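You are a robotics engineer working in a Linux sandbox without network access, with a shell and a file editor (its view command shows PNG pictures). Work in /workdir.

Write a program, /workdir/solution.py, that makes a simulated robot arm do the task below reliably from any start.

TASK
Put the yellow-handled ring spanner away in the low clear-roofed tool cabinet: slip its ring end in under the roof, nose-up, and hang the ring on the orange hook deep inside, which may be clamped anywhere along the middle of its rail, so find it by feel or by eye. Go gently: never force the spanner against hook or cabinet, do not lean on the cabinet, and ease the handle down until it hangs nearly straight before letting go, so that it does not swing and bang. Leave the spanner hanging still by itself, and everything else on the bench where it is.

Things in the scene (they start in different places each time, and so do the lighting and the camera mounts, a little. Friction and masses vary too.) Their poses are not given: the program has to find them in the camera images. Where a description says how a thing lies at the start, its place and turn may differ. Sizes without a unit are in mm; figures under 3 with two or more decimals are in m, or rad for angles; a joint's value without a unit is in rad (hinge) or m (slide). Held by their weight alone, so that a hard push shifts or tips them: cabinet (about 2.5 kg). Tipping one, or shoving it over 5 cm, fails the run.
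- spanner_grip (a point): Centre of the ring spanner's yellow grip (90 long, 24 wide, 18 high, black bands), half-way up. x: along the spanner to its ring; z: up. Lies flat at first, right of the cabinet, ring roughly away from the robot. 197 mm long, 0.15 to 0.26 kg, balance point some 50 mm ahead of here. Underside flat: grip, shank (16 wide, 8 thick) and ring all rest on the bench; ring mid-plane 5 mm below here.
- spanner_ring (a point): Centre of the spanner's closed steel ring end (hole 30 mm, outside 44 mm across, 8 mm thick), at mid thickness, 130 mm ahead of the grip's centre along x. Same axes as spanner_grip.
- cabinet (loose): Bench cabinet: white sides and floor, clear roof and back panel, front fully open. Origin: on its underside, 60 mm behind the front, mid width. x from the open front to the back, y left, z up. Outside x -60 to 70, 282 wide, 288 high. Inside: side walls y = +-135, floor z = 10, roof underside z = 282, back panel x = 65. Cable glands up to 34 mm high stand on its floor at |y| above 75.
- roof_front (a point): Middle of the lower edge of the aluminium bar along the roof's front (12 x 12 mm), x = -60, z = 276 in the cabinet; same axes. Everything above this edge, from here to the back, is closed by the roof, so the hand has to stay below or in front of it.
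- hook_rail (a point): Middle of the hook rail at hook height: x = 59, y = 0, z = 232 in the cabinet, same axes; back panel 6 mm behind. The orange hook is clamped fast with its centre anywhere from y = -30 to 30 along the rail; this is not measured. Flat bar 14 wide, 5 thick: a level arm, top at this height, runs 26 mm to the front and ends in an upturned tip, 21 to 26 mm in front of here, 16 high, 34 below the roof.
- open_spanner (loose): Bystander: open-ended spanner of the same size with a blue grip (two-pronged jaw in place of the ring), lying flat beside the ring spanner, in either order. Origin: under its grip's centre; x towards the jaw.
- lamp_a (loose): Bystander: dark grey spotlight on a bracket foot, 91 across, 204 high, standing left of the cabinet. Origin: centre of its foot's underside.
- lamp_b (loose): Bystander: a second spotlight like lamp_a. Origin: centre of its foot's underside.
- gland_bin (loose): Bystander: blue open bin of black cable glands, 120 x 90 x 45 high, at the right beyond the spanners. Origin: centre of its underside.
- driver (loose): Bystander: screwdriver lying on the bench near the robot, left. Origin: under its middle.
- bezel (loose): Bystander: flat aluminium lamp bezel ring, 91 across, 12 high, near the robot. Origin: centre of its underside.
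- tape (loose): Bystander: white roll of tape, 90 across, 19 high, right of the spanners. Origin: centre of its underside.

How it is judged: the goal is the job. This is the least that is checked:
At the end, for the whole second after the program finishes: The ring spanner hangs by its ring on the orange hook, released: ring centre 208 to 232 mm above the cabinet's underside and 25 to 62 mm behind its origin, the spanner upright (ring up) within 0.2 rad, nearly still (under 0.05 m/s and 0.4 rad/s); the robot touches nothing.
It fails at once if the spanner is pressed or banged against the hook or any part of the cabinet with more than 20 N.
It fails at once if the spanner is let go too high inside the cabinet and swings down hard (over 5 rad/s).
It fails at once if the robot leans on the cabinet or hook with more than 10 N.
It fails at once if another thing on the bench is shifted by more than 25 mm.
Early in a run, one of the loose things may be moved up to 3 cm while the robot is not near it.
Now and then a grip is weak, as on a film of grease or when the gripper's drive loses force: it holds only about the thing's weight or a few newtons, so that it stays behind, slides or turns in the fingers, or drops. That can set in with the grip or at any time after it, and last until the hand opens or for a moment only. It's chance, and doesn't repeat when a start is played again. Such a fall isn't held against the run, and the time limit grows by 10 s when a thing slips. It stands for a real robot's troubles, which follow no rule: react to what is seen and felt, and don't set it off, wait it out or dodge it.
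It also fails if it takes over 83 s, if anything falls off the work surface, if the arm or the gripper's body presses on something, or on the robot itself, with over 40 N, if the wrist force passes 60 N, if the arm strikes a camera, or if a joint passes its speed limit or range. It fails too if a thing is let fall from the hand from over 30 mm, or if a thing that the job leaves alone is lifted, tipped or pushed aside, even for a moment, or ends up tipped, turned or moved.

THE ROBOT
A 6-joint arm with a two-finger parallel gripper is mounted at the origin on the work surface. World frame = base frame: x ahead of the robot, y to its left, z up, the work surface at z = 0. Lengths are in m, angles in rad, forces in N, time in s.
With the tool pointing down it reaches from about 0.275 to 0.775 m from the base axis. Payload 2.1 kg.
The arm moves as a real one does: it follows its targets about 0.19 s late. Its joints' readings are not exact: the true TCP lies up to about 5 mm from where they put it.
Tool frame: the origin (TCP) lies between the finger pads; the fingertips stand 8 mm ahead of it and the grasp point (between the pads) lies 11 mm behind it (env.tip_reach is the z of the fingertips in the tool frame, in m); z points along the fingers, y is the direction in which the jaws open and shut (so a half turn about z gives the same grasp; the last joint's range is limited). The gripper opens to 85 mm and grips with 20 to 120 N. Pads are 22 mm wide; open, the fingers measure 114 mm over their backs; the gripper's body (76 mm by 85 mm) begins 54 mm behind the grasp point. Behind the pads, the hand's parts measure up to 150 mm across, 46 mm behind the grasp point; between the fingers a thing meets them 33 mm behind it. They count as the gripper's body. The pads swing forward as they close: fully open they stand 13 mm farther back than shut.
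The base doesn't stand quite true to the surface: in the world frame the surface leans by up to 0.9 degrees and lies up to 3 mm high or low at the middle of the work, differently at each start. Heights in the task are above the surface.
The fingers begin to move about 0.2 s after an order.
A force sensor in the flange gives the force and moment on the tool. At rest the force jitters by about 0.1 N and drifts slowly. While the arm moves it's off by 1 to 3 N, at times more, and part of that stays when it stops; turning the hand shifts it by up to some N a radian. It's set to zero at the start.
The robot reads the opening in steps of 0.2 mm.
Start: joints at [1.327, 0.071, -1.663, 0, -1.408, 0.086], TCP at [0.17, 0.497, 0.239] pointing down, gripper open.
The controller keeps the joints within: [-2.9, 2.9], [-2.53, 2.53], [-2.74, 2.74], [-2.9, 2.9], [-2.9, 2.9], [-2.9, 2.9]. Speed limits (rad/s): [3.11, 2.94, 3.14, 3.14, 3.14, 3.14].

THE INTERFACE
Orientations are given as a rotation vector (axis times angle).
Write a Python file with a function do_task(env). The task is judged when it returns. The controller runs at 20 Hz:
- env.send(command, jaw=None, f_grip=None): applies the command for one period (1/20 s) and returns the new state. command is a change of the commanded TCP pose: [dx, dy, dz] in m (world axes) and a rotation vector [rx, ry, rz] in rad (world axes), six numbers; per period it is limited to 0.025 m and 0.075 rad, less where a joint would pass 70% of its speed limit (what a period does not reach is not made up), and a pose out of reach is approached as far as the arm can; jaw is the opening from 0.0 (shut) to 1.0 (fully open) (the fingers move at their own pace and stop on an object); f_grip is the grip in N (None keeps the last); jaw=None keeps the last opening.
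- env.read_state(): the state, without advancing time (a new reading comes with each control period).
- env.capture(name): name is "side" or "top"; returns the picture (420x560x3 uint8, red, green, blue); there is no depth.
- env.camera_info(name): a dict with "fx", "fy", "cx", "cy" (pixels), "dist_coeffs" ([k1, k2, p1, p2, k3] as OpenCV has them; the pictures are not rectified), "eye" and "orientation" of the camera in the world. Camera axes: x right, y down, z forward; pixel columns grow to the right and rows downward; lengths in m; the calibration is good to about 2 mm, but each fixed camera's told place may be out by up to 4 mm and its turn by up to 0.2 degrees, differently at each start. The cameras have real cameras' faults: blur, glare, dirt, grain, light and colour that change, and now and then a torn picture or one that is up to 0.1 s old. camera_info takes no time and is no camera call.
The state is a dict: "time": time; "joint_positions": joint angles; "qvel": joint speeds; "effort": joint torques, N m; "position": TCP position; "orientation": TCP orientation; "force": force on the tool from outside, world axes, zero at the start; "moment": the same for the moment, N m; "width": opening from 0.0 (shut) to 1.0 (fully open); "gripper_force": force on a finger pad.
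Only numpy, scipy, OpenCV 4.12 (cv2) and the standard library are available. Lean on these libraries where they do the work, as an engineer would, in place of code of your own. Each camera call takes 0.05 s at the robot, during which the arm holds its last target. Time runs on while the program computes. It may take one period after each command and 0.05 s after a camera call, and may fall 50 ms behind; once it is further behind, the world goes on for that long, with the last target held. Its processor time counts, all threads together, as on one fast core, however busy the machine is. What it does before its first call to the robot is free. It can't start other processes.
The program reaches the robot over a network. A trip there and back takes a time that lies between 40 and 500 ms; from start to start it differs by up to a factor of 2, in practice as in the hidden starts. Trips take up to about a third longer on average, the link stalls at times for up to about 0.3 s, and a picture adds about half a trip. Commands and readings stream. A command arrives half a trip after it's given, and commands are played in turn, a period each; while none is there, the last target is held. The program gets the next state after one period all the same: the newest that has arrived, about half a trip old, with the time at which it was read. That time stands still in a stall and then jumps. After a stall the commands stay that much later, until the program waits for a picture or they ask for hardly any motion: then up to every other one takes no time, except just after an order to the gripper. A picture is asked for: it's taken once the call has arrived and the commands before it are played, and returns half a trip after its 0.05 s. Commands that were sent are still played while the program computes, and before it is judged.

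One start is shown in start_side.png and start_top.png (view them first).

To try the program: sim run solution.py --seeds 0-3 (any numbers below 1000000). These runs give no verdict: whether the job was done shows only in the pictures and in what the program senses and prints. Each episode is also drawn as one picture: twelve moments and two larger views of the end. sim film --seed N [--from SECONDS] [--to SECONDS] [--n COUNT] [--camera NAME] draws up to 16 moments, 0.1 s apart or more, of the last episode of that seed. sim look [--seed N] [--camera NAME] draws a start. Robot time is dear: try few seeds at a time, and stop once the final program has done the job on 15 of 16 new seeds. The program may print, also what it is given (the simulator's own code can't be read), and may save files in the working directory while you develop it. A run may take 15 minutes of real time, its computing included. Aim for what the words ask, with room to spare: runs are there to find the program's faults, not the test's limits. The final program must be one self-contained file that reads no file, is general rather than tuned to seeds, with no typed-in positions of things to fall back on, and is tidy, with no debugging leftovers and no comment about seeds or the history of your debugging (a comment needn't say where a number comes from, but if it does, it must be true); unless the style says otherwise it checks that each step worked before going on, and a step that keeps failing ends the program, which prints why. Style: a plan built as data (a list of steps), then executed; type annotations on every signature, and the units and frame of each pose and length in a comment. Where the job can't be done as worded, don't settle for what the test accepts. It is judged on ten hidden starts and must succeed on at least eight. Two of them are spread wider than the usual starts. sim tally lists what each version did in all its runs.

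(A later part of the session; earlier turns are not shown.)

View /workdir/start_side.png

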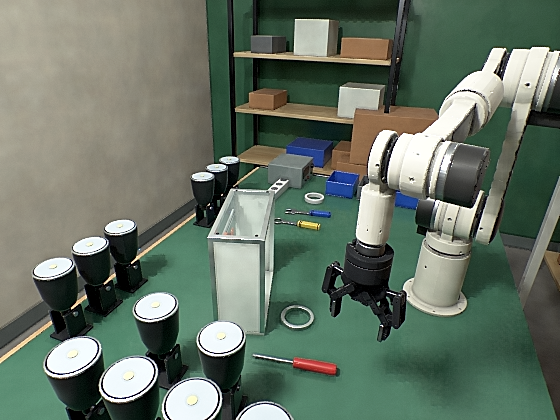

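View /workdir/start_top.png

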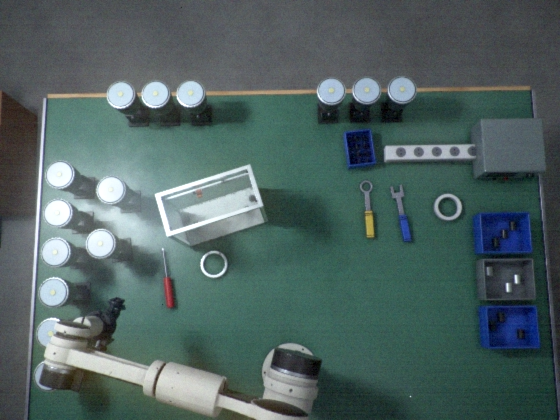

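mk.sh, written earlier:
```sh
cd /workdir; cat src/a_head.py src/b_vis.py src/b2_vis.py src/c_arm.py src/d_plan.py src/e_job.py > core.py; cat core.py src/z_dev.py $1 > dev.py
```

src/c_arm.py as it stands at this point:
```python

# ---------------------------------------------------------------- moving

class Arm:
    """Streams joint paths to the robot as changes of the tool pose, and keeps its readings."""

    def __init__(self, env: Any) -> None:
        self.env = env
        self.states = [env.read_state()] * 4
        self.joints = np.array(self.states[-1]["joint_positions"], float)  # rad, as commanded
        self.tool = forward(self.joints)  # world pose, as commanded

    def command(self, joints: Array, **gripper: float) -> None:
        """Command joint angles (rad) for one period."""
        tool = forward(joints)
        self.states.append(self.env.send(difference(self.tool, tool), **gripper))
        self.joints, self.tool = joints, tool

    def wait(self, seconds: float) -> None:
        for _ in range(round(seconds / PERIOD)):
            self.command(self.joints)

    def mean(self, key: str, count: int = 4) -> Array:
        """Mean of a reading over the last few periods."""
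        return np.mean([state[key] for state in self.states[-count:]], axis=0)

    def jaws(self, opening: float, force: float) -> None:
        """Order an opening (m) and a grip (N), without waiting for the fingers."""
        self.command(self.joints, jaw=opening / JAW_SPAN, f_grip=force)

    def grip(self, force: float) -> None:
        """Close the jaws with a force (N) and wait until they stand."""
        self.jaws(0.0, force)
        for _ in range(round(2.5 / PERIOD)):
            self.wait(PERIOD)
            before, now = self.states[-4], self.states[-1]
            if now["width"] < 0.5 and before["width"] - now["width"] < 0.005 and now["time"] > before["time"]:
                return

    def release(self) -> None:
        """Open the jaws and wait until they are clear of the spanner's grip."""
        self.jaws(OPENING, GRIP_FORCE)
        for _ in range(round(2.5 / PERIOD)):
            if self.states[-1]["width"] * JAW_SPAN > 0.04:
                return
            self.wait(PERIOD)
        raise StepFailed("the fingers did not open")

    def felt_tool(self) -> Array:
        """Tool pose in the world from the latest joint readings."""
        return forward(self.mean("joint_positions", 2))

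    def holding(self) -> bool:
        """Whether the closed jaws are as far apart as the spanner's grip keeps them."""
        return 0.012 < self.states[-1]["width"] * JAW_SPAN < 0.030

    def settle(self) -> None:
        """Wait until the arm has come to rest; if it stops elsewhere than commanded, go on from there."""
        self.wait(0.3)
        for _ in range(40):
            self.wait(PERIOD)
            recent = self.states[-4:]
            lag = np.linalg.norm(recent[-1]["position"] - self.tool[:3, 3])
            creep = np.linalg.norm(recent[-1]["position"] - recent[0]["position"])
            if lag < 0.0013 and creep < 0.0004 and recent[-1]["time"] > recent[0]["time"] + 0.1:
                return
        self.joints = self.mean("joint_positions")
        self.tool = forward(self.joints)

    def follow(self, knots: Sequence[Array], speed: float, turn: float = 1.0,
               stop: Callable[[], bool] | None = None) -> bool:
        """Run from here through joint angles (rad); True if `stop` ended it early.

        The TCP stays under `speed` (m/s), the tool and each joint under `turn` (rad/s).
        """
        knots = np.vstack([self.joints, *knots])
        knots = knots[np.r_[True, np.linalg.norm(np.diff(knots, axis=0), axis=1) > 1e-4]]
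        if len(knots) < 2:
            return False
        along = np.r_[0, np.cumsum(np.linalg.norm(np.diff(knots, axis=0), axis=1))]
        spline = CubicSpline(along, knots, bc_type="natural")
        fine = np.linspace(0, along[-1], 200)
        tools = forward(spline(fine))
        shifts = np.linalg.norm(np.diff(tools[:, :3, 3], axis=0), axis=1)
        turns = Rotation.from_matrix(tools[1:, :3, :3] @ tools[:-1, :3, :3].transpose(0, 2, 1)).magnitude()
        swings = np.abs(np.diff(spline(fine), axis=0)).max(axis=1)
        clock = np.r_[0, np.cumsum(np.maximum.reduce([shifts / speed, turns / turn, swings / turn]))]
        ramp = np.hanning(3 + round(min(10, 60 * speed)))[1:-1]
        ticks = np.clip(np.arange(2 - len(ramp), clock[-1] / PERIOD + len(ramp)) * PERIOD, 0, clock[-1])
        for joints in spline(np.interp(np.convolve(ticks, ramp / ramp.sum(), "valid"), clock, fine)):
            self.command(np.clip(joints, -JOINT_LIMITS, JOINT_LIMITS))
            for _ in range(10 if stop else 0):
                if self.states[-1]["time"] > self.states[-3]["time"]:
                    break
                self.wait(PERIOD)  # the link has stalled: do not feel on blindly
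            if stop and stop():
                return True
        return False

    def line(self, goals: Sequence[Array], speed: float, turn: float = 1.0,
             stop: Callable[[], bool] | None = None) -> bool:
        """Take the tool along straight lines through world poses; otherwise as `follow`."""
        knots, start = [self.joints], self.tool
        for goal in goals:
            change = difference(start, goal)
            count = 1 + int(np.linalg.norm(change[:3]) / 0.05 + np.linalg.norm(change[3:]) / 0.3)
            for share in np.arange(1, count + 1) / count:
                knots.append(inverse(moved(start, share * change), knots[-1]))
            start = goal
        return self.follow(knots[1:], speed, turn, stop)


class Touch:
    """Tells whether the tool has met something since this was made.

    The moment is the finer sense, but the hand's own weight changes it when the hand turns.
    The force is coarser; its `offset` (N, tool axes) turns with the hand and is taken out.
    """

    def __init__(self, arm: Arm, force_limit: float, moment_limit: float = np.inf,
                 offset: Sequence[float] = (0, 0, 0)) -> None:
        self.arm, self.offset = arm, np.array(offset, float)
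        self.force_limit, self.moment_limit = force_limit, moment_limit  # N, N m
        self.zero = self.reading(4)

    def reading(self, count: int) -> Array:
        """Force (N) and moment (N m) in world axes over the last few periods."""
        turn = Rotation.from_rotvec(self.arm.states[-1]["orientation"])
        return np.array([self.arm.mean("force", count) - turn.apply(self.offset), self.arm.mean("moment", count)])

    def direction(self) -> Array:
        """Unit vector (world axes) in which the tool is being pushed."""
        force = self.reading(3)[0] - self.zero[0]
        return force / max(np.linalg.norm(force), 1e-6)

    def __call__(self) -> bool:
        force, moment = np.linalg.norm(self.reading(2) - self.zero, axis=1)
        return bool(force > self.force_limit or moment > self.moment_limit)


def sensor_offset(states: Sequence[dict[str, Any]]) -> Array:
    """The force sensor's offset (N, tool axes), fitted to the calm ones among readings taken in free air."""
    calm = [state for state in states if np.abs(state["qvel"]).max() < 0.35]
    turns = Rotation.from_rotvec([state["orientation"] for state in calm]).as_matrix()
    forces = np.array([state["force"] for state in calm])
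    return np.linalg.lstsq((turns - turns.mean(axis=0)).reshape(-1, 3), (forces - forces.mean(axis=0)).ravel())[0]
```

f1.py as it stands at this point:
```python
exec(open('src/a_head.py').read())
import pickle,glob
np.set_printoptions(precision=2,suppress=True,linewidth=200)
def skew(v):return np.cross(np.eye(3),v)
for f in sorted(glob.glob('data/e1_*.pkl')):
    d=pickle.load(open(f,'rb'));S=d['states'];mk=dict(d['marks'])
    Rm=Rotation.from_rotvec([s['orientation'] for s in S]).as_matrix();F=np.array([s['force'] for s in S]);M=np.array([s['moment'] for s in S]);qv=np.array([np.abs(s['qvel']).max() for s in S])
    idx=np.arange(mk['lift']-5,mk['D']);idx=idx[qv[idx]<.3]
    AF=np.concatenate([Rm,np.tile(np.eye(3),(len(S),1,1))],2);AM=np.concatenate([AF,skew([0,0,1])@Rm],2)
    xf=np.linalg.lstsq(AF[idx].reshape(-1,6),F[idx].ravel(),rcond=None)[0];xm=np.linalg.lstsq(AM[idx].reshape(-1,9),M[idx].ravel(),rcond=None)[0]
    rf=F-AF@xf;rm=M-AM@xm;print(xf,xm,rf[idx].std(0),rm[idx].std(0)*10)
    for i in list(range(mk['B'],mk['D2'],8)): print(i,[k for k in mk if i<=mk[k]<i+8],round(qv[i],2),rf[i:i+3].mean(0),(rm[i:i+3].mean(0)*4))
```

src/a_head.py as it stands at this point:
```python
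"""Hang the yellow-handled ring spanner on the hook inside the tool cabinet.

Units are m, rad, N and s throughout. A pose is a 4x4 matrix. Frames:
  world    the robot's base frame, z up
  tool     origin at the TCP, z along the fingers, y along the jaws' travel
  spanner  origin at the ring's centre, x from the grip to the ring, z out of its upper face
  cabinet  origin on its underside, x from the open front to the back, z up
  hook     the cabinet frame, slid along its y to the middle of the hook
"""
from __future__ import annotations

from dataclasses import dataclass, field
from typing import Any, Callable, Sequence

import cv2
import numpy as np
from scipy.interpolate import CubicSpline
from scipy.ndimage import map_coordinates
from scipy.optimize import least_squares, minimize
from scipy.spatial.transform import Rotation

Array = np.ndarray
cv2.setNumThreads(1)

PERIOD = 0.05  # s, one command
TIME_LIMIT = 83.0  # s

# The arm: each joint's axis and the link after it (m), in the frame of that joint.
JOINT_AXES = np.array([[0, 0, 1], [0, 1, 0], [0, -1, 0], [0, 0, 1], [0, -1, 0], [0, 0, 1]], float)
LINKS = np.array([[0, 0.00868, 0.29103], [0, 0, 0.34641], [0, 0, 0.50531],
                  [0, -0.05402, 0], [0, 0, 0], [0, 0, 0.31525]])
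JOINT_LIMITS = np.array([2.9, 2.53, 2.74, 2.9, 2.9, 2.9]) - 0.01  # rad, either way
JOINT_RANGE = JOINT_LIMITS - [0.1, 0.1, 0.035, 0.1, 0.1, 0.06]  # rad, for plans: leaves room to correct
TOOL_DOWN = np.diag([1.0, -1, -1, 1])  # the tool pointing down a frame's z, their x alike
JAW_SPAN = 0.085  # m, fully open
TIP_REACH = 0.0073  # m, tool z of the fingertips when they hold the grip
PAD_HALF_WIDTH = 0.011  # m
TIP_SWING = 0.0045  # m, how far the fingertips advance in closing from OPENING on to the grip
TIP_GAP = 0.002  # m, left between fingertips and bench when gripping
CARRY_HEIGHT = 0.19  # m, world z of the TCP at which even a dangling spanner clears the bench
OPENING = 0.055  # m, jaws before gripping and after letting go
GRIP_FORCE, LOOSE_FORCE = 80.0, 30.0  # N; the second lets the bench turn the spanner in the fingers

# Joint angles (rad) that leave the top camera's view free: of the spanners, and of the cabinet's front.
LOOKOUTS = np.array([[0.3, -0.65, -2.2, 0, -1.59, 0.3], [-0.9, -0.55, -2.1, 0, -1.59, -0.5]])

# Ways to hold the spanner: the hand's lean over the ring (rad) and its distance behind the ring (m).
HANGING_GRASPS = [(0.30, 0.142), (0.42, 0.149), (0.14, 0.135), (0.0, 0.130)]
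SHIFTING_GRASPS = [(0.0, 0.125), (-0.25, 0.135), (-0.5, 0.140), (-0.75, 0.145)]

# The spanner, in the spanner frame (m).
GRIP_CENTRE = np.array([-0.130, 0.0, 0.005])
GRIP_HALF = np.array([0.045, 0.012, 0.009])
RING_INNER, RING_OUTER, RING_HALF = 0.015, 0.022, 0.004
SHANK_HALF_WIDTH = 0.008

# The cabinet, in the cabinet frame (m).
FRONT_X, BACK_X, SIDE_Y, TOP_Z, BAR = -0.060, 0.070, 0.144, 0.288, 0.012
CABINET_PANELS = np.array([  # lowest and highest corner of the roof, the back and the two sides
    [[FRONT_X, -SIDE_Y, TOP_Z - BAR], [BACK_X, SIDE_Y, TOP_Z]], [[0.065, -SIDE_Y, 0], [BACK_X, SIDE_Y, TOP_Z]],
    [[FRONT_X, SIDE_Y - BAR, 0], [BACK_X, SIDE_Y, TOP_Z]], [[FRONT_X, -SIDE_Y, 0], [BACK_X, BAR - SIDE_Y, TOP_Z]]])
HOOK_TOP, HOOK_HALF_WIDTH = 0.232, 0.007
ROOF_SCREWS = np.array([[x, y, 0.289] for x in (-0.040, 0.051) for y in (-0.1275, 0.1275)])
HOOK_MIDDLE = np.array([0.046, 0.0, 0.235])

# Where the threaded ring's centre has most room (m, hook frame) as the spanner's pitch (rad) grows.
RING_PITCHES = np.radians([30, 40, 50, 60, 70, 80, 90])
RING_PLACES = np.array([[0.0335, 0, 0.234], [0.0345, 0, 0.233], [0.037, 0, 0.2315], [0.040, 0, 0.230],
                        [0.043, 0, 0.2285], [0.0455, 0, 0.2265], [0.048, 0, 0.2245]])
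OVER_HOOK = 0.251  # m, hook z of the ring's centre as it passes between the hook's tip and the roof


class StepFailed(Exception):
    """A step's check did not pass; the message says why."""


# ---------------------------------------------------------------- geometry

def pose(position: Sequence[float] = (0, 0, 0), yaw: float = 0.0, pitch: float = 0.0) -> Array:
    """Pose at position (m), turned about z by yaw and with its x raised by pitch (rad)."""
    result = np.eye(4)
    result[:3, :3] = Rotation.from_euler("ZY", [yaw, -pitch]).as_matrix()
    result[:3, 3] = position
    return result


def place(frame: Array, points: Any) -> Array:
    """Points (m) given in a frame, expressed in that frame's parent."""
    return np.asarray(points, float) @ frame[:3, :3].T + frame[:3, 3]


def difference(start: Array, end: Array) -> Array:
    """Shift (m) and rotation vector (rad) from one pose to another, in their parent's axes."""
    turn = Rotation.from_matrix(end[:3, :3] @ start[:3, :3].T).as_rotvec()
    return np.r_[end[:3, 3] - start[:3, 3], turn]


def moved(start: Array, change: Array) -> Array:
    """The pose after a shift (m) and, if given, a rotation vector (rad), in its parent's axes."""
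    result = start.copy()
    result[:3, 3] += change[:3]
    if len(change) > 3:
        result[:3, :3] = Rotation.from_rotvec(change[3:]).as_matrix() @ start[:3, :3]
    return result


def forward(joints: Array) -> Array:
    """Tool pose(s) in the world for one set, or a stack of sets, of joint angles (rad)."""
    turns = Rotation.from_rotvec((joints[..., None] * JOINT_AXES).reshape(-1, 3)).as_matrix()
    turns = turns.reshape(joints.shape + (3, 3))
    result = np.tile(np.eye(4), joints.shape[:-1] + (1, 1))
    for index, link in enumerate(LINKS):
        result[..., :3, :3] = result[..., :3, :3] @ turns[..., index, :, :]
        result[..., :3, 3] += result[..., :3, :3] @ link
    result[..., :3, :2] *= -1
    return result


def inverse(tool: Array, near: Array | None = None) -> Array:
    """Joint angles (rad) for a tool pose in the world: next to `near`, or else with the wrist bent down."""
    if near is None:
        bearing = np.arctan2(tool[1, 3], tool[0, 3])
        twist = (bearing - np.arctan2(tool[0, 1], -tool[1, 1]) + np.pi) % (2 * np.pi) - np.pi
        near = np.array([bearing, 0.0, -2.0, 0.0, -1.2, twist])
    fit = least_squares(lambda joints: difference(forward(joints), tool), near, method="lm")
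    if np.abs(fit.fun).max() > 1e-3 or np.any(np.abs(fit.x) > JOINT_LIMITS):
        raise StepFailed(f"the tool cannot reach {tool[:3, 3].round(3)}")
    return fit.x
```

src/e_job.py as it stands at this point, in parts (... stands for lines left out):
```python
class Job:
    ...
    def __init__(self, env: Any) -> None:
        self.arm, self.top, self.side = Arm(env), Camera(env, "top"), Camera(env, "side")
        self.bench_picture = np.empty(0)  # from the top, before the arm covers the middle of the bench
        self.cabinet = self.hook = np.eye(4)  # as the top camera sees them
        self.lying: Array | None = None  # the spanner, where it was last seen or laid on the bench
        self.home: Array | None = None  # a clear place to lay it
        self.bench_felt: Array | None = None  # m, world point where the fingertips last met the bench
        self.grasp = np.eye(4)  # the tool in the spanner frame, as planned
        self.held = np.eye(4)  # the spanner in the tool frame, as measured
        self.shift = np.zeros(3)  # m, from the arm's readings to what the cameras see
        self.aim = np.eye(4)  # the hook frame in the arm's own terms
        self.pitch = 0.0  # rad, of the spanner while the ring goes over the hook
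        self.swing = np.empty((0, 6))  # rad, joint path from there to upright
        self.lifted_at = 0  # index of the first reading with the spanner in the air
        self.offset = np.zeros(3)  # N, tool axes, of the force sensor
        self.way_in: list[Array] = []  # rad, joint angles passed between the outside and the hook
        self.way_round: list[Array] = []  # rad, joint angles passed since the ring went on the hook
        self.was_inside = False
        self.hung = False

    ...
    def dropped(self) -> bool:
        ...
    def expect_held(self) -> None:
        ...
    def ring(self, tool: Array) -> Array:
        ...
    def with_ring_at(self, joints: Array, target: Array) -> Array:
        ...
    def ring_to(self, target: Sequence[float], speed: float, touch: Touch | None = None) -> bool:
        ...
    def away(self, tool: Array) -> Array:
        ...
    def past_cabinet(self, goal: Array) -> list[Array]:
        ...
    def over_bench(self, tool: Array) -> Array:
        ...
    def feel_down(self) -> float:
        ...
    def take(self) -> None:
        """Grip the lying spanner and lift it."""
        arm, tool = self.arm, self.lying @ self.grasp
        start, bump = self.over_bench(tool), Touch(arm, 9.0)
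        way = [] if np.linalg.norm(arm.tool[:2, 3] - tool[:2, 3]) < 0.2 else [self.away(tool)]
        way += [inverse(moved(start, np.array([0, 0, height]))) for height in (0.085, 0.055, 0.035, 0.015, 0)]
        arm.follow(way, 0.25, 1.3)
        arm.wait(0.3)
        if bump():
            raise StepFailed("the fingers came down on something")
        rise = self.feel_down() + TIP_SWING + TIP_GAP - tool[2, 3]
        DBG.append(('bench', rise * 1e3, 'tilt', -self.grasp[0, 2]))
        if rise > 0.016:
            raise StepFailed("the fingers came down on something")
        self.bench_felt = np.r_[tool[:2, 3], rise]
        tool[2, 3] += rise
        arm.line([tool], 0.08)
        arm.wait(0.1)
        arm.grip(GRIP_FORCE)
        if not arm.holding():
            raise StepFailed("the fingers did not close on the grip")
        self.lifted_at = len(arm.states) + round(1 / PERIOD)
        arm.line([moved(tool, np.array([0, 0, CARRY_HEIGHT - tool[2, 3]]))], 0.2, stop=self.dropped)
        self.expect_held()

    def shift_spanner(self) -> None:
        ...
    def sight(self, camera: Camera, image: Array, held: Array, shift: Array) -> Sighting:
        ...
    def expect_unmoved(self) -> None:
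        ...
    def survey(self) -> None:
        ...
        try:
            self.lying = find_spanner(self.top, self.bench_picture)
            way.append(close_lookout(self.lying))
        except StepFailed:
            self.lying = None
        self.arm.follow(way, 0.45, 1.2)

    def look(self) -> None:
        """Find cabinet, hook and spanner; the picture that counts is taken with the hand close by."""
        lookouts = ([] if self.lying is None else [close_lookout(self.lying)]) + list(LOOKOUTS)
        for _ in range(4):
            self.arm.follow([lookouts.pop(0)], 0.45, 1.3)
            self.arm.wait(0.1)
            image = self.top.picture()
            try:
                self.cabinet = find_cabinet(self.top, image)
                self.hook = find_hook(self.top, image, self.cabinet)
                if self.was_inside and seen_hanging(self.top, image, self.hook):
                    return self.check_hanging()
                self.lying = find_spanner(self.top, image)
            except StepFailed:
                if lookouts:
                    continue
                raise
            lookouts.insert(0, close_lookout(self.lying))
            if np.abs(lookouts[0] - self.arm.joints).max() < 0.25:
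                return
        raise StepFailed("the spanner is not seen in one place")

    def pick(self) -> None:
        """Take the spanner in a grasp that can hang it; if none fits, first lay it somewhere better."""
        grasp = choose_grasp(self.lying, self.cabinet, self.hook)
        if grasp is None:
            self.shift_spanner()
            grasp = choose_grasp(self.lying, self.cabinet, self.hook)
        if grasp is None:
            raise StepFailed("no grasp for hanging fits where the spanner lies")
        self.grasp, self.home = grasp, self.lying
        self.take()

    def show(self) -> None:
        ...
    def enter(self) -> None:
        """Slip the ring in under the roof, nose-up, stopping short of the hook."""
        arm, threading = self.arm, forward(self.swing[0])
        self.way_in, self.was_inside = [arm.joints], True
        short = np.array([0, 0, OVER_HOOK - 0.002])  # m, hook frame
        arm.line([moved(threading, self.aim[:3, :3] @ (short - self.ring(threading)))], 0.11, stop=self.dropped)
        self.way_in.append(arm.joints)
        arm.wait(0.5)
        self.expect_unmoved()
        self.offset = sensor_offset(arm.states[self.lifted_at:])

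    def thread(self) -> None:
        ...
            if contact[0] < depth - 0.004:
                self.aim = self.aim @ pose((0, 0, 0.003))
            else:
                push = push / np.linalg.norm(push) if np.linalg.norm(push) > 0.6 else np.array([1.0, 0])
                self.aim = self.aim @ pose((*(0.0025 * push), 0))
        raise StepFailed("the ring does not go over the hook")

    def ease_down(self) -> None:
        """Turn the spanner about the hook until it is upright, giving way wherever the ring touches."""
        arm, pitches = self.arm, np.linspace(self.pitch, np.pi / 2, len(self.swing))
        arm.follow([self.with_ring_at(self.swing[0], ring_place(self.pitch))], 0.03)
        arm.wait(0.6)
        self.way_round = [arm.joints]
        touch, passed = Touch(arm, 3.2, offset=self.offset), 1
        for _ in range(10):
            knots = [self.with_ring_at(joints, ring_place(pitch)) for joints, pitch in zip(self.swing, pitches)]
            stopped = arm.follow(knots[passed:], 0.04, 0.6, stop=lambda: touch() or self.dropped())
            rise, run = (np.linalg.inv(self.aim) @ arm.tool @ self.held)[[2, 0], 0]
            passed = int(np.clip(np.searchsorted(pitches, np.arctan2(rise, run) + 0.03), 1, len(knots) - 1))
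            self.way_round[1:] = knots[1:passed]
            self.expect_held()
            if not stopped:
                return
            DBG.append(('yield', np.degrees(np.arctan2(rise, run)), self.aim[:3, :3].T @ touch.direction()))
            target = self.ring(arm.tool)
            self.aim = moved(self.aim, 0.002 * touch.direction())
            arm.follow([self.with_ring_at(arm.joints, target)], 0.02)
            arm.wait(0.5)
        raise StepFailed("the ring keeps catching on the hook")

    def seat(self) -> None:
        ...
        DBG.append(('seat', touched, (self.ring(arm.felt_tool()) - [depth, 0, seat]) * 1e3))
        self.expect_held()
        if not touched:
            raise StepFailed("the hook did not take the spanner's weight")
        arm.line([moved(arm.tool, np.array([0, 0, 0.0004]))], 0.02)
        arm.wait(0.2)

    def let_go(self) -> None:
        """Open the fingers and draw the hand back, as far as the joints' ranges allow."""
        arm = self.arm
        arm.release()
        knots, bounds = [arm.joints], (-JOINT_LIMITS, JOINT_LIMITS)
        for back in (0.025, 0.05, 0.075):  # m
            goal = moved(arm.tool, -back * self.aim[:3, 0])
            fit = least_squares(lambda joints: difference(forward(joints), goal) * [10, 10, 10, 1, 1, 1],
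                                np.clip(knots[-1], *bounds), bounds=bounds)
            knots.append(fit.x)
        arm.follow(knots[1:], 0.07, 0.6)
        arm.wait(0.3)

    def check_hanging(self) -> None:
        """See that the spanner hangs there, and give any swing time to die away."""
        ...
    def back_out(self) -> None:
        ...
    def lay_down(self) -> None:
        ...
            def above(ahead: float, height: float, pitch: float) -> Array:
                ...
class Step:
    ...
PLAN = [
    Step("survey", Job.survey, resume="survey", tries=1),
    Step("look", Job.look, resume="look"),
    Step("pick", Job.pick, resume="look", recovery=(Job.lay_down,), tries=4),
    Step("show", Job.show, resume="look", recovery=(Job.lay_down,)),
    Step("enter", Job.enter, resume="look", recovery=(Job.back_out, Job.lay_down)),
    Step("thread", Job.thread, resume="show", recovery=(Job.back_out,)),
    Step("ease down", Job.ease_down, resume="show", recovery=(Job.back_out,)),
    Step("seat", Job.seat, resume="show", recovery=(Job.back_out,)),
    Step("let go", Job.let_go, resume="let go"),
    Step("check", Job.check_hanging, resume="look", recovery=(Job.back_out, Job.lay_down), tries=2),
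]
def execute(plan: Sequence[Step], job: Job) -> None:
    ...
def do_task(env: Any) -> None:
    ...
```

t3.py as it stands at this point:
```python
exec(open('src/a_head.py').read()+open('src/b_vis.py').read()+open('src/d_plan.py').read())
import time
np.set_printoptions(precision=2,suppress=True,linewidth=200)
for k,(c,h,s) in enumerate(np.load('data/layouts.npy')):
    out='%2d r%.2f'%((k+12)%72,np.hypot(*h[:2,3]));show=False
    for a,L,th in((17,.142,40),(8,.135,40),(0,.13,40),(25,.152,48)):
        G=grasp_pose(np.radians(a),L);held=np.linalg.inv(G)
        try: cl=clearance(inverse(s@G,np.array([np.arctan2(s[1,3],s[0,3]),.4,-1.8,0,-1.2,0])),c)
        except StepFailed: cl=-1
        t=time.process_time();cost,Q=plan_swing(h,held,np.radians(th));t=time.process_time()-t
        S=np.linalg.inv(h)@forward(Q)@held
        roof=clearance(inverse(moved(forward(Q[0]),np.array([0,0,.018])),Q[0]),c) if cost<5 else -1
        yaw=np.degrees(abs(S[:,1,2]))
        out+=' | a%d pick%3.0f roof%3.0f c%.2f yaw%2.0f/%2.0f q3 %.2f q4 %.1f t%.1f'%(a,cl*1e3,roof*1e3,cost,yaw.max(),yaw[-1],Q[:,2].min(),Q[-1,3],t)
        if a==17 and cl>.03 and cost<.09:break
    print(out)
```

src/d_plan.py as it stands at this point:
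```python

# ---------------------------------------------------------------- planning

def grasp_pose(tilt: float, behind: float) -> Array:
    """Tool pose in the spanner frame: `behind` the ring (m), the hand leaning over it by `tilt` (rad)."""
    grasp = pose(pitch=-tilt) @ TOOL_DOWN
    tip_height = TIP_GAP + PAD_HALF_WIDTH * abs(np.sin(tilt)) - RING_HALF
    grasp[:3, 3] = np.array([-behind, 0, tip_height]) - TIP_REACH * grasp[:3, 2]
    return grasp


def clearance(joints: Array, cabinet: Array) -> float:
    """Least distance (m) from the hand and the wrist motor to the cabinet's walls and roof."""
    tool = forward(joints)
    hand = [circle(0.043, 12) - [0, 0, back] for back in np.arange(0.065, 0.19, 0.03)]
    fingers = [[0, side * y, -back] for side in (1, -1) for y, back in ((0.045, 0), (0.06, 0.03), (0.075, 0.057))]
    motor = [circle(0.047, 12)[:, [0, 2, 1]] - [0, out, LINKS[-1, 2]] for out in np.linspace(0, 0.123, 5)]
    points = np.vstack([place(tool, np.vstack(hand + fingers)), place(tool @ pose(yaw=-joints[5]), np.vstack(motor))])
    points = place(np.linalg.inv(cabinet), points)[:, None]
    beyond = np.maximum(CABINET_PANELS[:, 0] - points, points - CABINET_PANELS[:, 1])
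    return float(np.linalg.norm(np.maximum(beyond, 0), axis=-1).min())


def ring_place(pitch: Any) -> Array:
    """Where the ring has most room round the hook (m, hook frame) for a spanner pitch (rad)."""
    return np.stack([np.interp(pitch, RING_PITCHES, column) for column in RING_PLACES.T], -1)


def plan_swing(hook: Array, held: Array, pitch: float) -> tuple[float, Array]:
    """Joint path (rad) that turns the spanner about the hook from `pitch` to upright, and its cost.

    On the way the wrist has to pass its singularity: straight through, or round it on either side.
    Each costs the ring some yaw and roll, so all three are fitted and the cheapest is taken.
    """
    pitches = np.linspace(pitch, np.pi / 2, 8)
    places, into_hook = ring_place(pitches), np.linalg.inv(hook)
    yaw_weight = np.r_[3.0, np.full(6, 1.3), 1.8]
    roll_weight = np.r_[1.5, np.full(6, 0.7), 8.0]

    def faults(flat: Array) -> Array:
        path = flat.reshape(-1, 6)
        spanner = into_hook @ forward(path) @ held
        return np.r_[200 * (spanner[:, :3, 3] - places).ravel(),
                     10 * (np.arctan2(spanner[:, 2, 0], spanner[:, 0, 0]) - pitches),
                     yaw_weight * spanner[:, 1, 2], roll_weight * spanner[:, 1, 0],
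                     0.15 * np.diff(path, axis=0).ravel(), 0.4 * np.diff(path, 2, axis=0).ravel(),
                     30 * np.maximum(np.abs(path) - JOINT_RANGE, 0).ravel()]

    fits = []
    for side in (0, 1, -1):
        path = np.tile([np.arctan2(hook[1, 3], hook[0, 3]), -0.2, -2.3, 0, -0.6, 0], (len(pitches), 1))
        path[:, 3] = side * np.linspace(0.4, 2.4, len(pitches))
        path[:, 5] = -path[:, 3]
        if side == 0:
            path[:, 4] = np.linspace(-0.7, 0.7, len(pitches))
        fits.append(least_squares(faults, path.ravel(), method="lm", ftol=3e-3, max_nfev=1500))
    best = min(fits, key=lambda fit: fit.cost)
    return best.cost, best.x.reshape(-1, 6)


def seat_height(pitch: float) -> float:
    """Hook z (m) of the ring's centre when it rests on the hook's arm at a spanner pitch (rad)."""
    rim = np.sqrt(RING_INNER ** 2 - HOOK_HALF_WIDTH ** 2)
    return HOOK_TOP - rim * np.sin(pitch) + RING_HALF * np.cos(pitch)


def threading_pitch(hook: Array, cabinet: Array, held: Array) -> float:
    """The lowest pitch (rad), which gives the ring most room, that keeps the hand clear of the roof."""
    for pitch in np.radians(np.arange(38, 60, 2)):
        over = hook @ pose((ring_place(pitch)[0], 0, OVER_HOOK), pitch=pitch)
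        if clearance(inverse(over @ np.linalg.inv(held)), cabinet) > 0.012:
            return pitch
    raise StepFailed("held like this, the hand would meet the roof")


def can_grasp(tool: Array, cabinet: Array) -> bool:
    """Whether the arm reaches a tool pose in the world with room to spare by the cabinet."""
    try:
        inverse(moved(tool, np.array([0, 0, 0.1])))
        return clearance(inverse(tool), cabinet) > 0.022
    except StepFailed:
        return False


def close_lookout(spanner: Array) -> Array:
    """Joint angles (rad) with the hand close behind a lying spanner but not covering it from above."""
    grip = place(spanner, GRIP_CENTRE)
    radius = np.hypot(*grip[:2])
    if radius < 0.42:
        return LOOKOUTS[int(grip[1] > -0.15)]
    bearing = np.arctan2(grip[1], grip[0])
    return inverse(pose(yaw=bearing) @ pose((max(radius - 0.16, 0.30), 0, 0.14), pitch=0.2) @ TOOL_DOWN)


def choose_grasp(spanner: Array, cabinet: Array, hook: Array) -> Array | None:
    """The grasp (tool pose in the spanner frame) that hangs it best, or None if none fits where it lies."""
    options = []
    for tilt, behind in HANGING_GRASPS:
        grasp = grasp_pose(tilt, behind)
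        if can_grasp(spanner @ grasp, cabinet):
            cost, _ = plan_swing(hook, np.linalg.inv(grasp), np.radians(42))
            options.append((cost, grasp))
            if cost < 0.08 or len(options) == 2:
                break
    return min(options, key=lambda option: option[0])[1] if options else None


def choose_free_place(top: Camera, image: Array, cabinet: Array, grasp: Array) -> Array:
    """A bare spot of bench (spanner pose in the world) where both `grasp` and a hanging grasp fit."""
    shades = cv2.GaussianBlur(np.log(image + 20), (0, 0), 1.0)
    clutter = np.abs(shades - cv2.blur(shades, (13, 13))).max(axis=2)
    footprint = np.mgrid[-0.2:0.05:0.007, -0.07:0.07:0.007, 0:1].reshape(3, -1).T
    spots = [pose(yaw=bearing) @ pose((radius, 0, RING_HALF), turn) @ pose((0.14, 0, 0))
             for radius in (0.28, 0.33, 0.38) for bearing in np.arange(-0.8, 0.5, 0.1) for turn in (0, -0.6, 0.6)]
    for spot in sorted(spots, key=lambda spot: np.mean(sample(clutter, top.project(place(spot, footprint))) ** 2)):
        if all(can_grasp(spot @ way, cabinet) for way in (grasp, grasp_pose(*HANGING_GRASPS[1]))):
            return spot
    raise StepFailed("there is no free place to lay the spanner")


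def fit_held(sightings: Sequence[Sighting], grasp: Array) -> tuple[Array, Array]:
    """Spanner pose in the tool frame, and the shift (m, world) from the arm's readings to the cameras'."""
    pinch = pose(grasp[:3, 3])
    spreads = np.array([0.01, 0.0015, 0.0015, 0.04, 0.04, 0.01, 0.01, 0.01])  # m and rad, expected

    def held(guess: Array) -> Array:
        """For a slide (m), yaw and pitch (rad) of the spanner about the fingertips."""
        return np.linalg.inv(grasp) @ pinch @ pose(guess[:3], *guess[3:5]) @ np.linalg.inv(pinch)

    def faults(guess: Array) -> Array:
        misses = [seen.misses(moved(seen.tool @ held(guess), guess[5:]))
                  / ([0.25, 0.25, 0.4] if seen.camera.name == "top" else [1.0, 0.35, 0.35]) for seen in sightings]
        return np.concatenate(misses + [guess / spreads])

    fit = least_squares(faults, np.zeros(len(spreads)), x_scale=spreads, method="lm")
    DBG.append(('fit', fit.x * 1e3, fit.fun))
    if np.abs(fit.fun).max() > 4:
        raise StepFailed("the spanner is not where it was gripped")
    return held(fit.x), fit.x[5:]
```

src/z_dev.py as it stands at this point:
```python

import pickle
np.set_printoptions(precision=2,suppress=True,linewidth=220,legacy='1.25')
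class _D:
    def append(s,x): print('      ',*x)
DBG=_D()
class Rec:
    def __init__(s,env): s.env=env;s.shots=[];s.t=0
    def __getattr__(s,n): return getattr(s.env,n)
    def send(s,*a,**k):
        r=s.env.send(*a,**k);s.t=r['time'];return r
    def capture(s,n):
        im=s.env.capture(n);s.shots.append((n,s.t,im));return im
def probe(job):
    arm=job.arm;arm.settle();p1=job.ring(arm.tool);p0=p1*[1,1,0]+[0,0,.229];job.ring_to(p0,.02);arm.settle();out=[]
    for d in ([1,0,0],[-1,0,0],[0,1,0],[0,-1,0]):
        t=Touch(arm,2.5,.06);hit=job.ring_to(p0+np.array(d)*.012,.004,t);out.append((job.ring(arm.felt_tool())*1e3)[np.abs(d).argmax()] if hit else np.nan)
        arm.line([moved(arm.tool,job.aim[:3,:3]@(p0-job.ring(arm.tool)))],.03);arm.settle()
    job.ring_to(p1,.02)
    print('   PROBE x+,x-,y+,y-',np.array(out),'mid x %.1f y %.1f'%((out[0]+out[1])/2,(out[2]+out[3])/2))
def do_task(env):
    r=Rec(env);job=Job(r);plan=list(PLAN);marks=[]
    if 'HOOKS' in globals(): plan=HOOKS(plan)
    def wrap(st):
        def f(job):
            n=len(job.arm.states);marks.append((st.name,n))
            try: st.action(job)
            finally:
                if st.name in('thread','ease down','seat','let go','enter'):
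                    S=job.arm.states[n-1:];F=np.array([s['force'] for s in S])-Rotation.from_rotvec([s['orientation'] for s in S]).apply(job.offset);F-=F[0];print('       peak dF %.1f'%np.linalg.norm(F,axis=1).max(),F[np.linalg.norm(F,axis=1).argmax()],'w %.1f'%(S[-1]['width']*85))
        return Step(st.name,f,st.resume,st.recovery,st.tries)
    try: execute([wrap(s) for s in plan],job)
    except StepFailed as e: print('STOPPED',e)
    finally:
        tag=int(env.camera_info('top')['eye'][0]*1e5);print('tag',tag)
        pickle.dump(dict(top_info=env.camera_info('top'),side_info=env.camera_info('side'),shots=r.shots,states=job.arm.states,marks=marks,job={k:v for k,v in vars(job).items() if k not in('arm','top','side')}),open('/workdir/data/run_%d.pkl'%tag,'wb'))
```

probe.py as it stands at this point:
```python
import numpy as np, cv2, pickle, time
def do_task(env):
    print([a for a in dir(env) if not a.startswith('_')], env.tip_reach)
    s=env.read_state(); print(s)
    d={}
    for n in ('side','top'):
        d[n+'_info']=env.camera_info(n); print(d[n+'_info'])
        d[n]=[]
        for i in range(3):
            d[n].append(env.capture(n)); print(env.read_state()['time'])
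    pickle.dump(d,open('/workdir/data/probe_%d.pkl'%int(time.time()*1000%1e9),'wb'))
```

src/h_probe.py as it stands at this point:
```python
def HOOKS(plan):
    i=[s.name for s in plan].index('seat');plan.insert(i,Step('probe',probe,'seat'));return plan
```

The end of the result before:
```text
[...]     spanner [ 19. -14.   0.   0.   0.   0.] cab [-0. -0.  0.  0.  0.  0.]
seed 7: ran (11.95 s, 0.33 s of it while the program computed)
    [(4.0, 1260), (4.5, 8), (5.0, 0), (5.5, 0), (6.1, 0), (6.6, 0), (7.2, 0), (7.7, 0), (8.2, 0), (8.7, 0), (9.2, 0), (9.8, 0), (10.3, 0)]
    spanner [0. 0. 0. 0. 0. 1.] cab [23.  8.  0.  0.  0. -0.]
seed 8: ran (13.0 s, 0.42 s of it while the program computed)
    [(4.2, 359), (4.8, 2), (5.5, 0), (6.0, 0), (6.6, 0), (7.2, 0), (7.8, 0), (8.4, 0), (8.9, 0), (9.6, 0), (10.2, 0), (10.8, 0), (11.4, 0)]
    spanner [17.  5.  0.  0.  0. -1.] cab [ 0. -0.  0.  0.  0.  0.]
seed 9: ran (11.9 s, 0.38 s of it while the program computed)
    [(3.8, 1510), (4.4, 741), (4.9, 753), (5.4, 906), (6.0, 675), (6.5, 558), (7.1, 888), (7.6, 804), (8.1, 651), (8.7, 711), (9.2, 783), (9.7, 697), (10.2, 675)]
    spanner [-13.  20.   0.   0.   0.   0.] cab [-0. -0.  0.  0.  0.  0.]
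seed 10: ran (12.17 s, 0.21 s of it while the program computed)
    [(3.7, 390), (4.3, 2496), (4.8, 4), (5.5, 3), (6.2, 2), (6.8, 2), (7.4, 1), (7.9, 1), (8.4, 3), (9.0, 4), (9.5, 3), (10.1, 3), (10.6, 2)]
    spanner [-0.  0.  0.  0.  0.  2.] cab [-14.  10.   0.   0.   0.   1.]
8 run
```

```bash
cd /workdir; python3 - <<'E'
s=open('src/c_arm.py').read()
i=s.index('class Touch')
s=s[:i]+'''class FreeAir:
    """What the wrist sensor reads with nothing touched: its own offsets, and the weight of hand and spanner."""

    def __init__(self, empty: Sequence[State], loaded: Sequence[State]) -> None:
        """Fit to readings taken in free air without and with the spanner; the calm ones count."""
        samples = [(state, load) for states, load in ((empty, 0.0), (loaded, 1.0)) for state in states
                   if np.abs(state["qvel"]).max() < 0.7]
        terms = np.vstack([self.terms(state, load) for state, load in samples])
        readings = np.concatenate([np.r_[state["force"], state["moment"]] for state, _ in samples])
        self.weights = np.linalg.lstsq(terms, readings)[0]

    @staticmethod
    def terms(state: State, load: float) -> Array:
        """Force and moment (rows, world axes) as linear in the unknowns (columns)."""
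        turn = Rotation.from_rotvec(state["orientation"]).as_matrix()
        leverage = np.cross([0, 0, 1], turn.T).T
        return block_diag(np.c_[turn, np.eye(3), [0, 0, load]], np.c_[turn, np.eye(3), leverage[:, 2], load * leverage])

    def reading(self, state: State) -> Array:
        """Force (N) and moment (N m) in world axes with the spanner in the hand."""
        return (self.terms(state, 1.0) @ self.weights).reshape(2, 3)


class Touch:
    """Tells whether the tool has met something since this was made; needs `free_air` if the hand turns."""

    def __init__(self, arm: Arm, force_limit: float, moment_limit: float = np.inf,
                 free_air: FreeAir | None = None) -> None:
        self.arm, self.free_air = arm, free_air
        self.force_limit, self.moment_limit = force_limit, moment_limit  # N, N m
        self.zero = self.reading(4)

    def reading(self, count: int) -> Array:
        """Force (N) and moment (N m) in world axes over the last few periods."""
        measured = np.array([self.arm.mean("force", count), self.arm.mean("moment", count)])
        return measured - self.free_air.reading(self.arm.states[-1]) if self.free_air else measured

    def direction(self) -> Array:
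        """Unit vector (world axes) in which the tool is being pushed."""
        force = self.reading(4)[0] - self.zero[0]
        return force / max(np.linalg.norm(force), 1e-6)

    def __call__(self) -> bool:
        force, moment = np.linalg.norm(self.reading(3) - self.zero, axis=1)
        return bool(force > self.force_limit or moment > self.moment_limit)

'''
open('src/c_arm.py','w').write(s)
s=open('src/a_head.py').read()
s=s.replace("Array = np.ndarray\n","Array = np.ndarray\nState = dict[str, Any]\n").replace("from scipy.ndimage","from scipy.linalg import block_diag\nfrom scipy.ndimage").replace("dataclass, field","dataclass")
s=s.replace("TIME_LIMIT = 83.0  # s\n","TIME_LIMIT = 83.0  # s\nEARLY = 4.5  # s; things on the bench may still be moved before this\n")
open('src/a_head.py','w').write(s)

s=open('src/e_job.py').read()
s=s.replace('''        self.lifted_at = 0  # index of the first reading with the spanner in the air
        self.offset = np.zeros(3)  # N, tool axes, of the force sensor
''','''        self.empty_readings: list[State] = []  # taken in free air before the first pick
        self.lifted_at = 0  # index of the first reading with the spanner in the air
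        self.free_air: FreeAir | None = None
''')
s=s.replace("        self.offset = sensor_offset(arm.states[self.lifted_at:])","        self.free_air = FreeAir(self.empty_readings, arm.states[self.lifted_at:])")
s=s.replace('''        arm.wait(0.3)
        if bump():
            raise StepFailed("the fingers came down on something")
''','''        arm.wait(0.3)
        if bump():
            raise StepFailed("the fingers came down on something")
        self.empty_readings = self.empty_readings or arm.states[:]
''')
i=s.index('    def look(');j=s.index('    def pick(')
s=s[:i]+'''    def look(self) -> None:
        """Find cabinet, hook and spanner from close by, until two looks in a row agree."""
        self.arm.wait(EARLY - self.arm.states[-1]["time"])
        lookouts = ([] if self.lying is None else [close_lookout(self.lying)]) + list(LOOKOUTS)
        before = np.full((2, 3), np.inf)  # m, world; cabinet and ring at the last look
        for _ in range(6):
            lookout = lookouts.pop(0)
            if np.abs(lookout - self.arm.joints).max() > 0.2:
                self.arm.follow([lookout], 0.45, 1.3)
                self.arm.wait(0.1)
            image = self.top.picture(2)
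            try:
                self.cabinet = find_cabinet(self.top, image)
                self.hook = find_hook(self.top, image, self.cabinet)
                if self.was_inside and seen_hanging(self.top, image, self.hook):
                    return self.check_hanging()
                self.lying = find_spanner(self.top, image)
            except StepFailed:
                if lookouts:
                    continue
                raise
            now = np.array([self.cabinet[:3, 3], self.lying[:3, 3]])
            if np.abs(now - before).max() < 0.003:
                return
            before = now
            lookouts.insert(0, close_lookout(self.lying))
        raise StepFailed("the spanner is not seen in one place")

'''+s[j:]
i=s.index('    def ease_down(');j=s.index('    def let_go(')
s=s[:i]+'''    def give_way(self, touch: Touch) -> None:
        """Move the ring, and the hook's supposed place with it, a little the way it is pushed."""
        self.arm.wait(0.3)
        target = self.ring(self.arm.tool)
        DBG.append(('yield', target * 1e3, (touch.reading(4) - touch.zero).reshape(2, 3)[0] @ self.aim[:3, :3], (touch.reading(4) - touch.zero)[1] @ self.aim[:3, :3]))
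        self.aim = moved(self.aim, 0.002 * touch.direction())
        self.arm.follow([self.with_ring_at(self.arm.joints, target)], 0.03)
        self.arm.wait(0.55)

    def ease_down(self) -> None:
        """Turn the spanner about the hook until it is upright, giving way wherever the ring touches."""
        arm, pitches = self.arm, np.linspace(self.pitch, np.pi / 2, len(self.swing))
        arm.follow([self.with_ring_at(self.swing[0], ring_place(self.pitch))], 0.03)
        arm.wait(0.7)
        self.way_round = [arm.joints]
        touch, passed = Touch(arm, 2.4, 0.2, self.free_air), 1
        for _ in range(10):
            knots = [self.with_ring_at(joints, ring_place(pitch)) for joints, pitch in zip(self.swing, pitches)]
            if not arm.follow(knots[passed:], 0.04, 0.6, stop=lambda: touch() or self.dropped()):
                arm.settle()
            rise, run = (np.linalg.inv(self.aim) @ arm.tool @ self.held)[[2, 0], 0]
            pitch = np.arctan2(rise, run)
            passed = int(np.clip(np.searchsorted(pitches, pitch + 0.03), 1, len(knots) - 1))
            self.way_round[1:] = knots[1:passed]
            self.expect_held()
            if touch():
                self.give_way(touch)
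            elif np.allclose(arm.joints, knots[-1], atol=0.01):
                return
        raise StepFailed("the ring keeps catching on the hook")

    def seat(self) -> None:
        """Lower the upright spanner until the hook takes its weight."""
        arm, seat, depth = self.arm, seat_height(np.pi / 2), ring_place(np.pi / 2)[0]
        touch = Touch(arm, 3.0, 0.2)
        for _ in range(4):
            if not self.ring_to((depth, 0, seat - 0.008), 0.0025, touch):
                raise StepFailed("the hook did not take the spanner's weight")
            DBG.append(('seat', (self.ring(arm.felt_tool()) - [depth, 0, seat]) * 1e3, touch.direction() @ self.aim[:3, :3]))
            self.expect_held()
            if touch.direction()[2] > 0.75:
                break
            self.give_way(touch)
        arm.line([moved(arm.tool, np.array([0, 0, 0.0005]))], 0.02)
        arm.wait(0.2)

'''+s[j:]
open('src/e_job.py','w').write(s)
s=open('src/d_plan.py').read()
s=s.replace('''    return held(fit.x), fit.x[5:]''','''    if abs(fit.x[3]) > 0.05:
        raise StepFailed("the spanner is wedged askew between the pads")
    return held(fit.x), fit.x[5:]''')
open('src/d_plan.py','w').write(s)
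s=open('src/z_dev.py').read()
s=s.replace("F=np.array([s['force'] for s in S])-Rotation.from_rotvec([s['orientation'] for s in S]).apply(job.offset);","F=np.array([s['force']-(job.free_air.reading(s)[0] if job.free_air else 0) for s in S]);")
i=s.index('def probe');j=s.index('def do_task')
s=s[:i]+'''def probe(job,y=True):
    arm=job.arm;p1=job.ring(arm.tool);p0=p1*[1,1,0]+([-.003,0,.228] if y else [0,0,.232]);job.ring_to(p0,.03);arm.settle();out=[]
    for d in ([1,0,0],[-1,0,0],[0,1,0],[0,-1,0])[:4 if y else 2]:
        t=Touch(arm,2.5,.06);hit=job.ring_to(p0+np.array(d)*.013,.005,t);out.append((job.ring(arm.felt_tool())*1e3)[np.abs(d).argmax()] if hit else np.nan)
        if len(out)==1 and hit: p0[0]=out[0]/1e3-.005
        job.ring_to(p0,.04);arm.wait(.8)
    if y: job.ring_to([p0[0],p1[1],p1[2]],.03);job.aim=job.aim@pose((p0[0]-p1[0],0,0));arm.settle()
    print('   PROBE',np.array(out),'mid',np.reshape(out,(-1,2)).mean(1),'aim x',p1[0]*1e3)
'''+s[j:]
open('src/z_dev.py','w').write(s)
open('src/h_probe.py','w').write('''def HOOKS(plan):
    i=[s.name for s in plan].index('seat');plan.insert(i,Step('probe',probe,'seat'));plan.insert(i-1,Step('probe0',lambda j:probe(j,False),'seat'));return plan
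''')
E
sh mk.sh src/h_probe.py; sim run dev.py --seeds 4,5,6,7 | grep -v -e ' top 0' -e ' side 0' -e printed
```

```text
seed 4: ran (67.66 s, 0.53 s of it while the program computed)
  peaks (forces smoothed over 0.04 s; joint_speed as a share of its limit): {'wrist_N': 26.4, 'joint_speed': 0.44}
      2.6 s  survey: done
      4.5 s  look: done
           bench 6.363954330277428 tilt 0.29552020666133955
     14.0 s  pick: done
           fit [  5.07   0.16  -0.14 -14.51  15.33   0.55   0.1   -4.26] [-0.08  0.23 -0.33  0.02 -0.21  0.26  0.05  0.09 -0.13  0.51  0.1  -0.09 -0.36  0.38  0.06  0.01 -0.43]
           swing 38.0 0.03596424565692956 [ 0.45  0.43 -2.19 -2.55 -0.8   2.83]
     20.9 s  show: done
           inside 1.3743888094450423 1.4082756095062023
           peak dF 2.3 [-1.44  0.31  1.78] w 21.7
     23.9 s  enter: done
           land [0.12 0.2  1.59]
           peak dF 1.1 [0.88 0.17 0.65] w 21.7
     29.0 s  thread: done
       PROBE [45.19   nan] mid [nan] aim x 34.34157219933171
     37.7 s  probe0: done
           peak dF 2.3 [ 1.51 -0.16  1.66] w 21.7
     44.0 s  ease down: done
       PROBE [49.19 39.67  7.46 -8.64] mid [44.43 -0.59] aim x 48.00000000000011
     57.0 s  probe: done
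           seat [ 0.09  0.15 -2.19] [0.   0.22 0.98]
           peak dF 4.5 [-0.2  -0.53  4.5 ] w 21.7
     61.1 s  seat: done
           peak dF 3.5 [ 0.82  0.53 -3.35] w 55.0
     63.3 s  let go: done
           hang 44.79106 18.710691 19.308468
     66.2 s  check: done
    tag 23158
seed 5: stopped at 93.01 s: out of time (93.01 s, 0.97 s of it while the program computed)
  peaks (forces smoothed over 0.04 s; joint_speed as a share of its limit): {'wrist_N': 22.61, 'joint_speed': 0.44}
      2.7 s  survey: done
      4.5 s  look: done
           bench -0.7272133879345795 tilt 0.29552020666133955
     14.8 s  pick: done
           fit [  8.88  -0.65  -0.34  -4.71 -58.83   1.21  -0.26 -11.53] [ 0.17 -0.04  0.38 -0.3   0.15 -0.14  0.21 -0.25  0.13  0.89 -0.43 -0.22 -0.12 -1.47  0.12 -0.03 -1.15]
           swing 38.0 0.1004013964295829 [ 0.67  0.33 -2.43 -2.3  -1.05  2.83]
     21.4 s  show: done
           inside 0.9310764866495077 0.46264340717173824
           peak dF 2.7 [-2.3   0.56 -1.29] w 21.2
     24.4 s  enter: done
           land [0.07 0.2  2.97]
           peak dF 1.4 [0.81 0.43 1.09] w 21.2
     29.2 s  thread: done
       PROBE [43.22 26.89] mid [35.05] aim x 34.34800231981342
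     37.2 s  probe0: done
           yield [ 48.35  -0.15 225.45] [-3.21 -0.23  0.57] [ 0.01 -0.18 -0.08]
           yield [ 48.38  -0.16 225.4 ] [-2.42  1.31 -0.82] [-0.14  0.01  0.3 ]
           yield [ 48.39  -0.16 225.33] [-1.21 -0.1   1.74] [-0.05 -0.36  0.02]
           peak dF 4.4 [-3.84  0.5  -2.12] w 21.2
     46.7 s  ease down: done
       PROBE [46.86   nan  5.21 -3.24] mid [ nan 0.98] aim x 47.99999999999996
     58.9 s  probe: done
           peak dF 0.7 [-0.36  0.49  0.34] w 21.2
     64.5 s  seat: the hook did not take the spanner's weight
           fit [  8.8   -0.67  -0.33  -3.55 -59.57   1.2   -0.38 -11.46] [ 0.18 -0.04  0.39 -0.3   0.14 -0.13  0.17 -0.25  0.14  0.88 -0.45 -0.22 -0.09 -1.49  0.12 -0.04 -1.15]
           swing 38.0 0.10248597006698834 [ 0.67  0.33 -2.43 -2.29 -1.05  2.83]
     79.3 s  show: done
           inside 0.9083350582598837 0.4841995701130073
           peak dF 2.5 [-2.16  1.23  0.43] w 21.2
     82.2 s  enter: done
           land [0.08 0.2  2.82]
           peak dF 1.1 [ 0.73 -0.23 -0.76] w 21.2
     87.1 s  thread: done
seed 6: ran (67.1 s, 1.22 s of it while the program computed)
  peaks (forces smoothed over 0.04 s; joint_speed as a share of its limit): {'wrist_N': 25.51, 'joint_speed': 0.43}
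      2.8 s  survey: done
      4.5 s  look: done
           bench 4.80300254387356 tilt 0.40776045305957015
     14.6 s  pick: done
           fit [ 4.24 -0.09 -0.19 10.29 -1.36 -0.82 -3.17 -5.81] [-0.02  0.23 -0.26 -0.09 -0.27  0.41  0.24  0.02 -0.06  0.42 -0.06 -0.12  0.26 -0.03 -0.08 -0.32 -0.58]
           swing 38.0 0.04735318343682782 [ 0.54  0.03 -2.61 -2.5  -0.72  2.83]
     21.7 s  show: done
           inside 2.761965446855565 0.3343283912879144
           peak dF 2.2 [-0.58  1.53 -1.43] w 21.7
     24.4 s  enter: done
           land [0.14 0.23 0.08]
           peak dF 1.5 [1.15 0.83 0.56] w 21.7
     29.9 s  thread: done
       PROBE [44.35   nan] mid [nan] aim x 34.349415466280576
     38.3 s  probe0: done
           peak dF 1.9 [-0.26 -0.24  1.9 ] w 21.7
     44.9 s  ease down: done
       PROBE [49.22 40.34  7.55 -8.53] mid [44.78 -0.49] aim x 48.000000000000256
     57.4 s  probe: done
           seat [ 0.09  0.15 -0.48] [ 0.25 -0.12  0.96]
           peak dF 3.9 [ 0.43 -0.17  3.88] w 21.7
     60.8 s  seat: done
           peak dF 2.3 [ 0.94  0.66 -2.03] w 55.0
     63.0 s  let go: done
           hang 44.300507 11.662066 11.758864
     65.7 s  check: done
    tag 27118
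seed 7: ran (68.37 s, 1.13 s of it while the program computed)
  peaks (forces smoothed over 0.04 s; joint_speed as a share of its limit): {'wrist_N': 21.44, 'joint_speed': 0.41}
      2.8 s  survey: done
      4.5 s  look: done
           bench -0.245715598800135 tilt 0.40776045305957015
     15.7 s  pick: done
           fit [-0.11 -0.11 -0.23  8.24  7.1   2.21 -3.02 -9.61] [ 0.01  0.    0.03  0.22 -0.01  0.18 -0.82 -0.03 -0.14 -0.01 -0.07 -0.16  0.21  0.18  0.22 -0.3  -0.96]
           swing 42.0 0.061581283834586 [ 0.34  0.31 -2.23 -2.62 -0.59  2.83]
     22.4 s  show: done
           inside 0.09087882932207404 0.2823408493261522
           peak dF 2.1 [-1.06  0.24 -1.76] w 21.7
     25.5 s  enter: done
           land [ 0.11  0.23 -1.02]
           peak dF 1.4 [-0.21 -0.53 -1.29] w 21.7
     31.3 s  thread: done
       PROBE [45.29   nan] mid [nan] aim x 35.04064506774335
     39.6 s  probe0: done
           peak dF 2.4 [ 1.28 -1.86  0.84] w 21.7
     46.4 s  ease down: done
       PROBE [49.53 39.97  7.13 -8.08] mid [44.75 -0.47] aim x 48.000000000000284
     58.9 s  probe: done
           seat [0.07 0.14 0.45] [0.05 0.01 1.  ]
           peak dF 4.7 [ 0.14 -0.3   4.68] w 21.7
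     62.2 s  seat: done
           peak dF 3.2 [ 1.07  1.07 -2.86] w 55.0
     64.3 s  let go: done
           hang 34.258305 27.298578 27.808493
     66.9 s  check: done
    tag 20072
seed 4 drawn, picture: /workdir/pics/film_33_4.png
seed 5 drawn, picture: /workdir/pics/film_33_5.png
seed 6 drawn, picture: /workdir/pics/film_33_6.png
seed 7 drawn, picture: /workdir/pics/film_33_7.png
4 run
```

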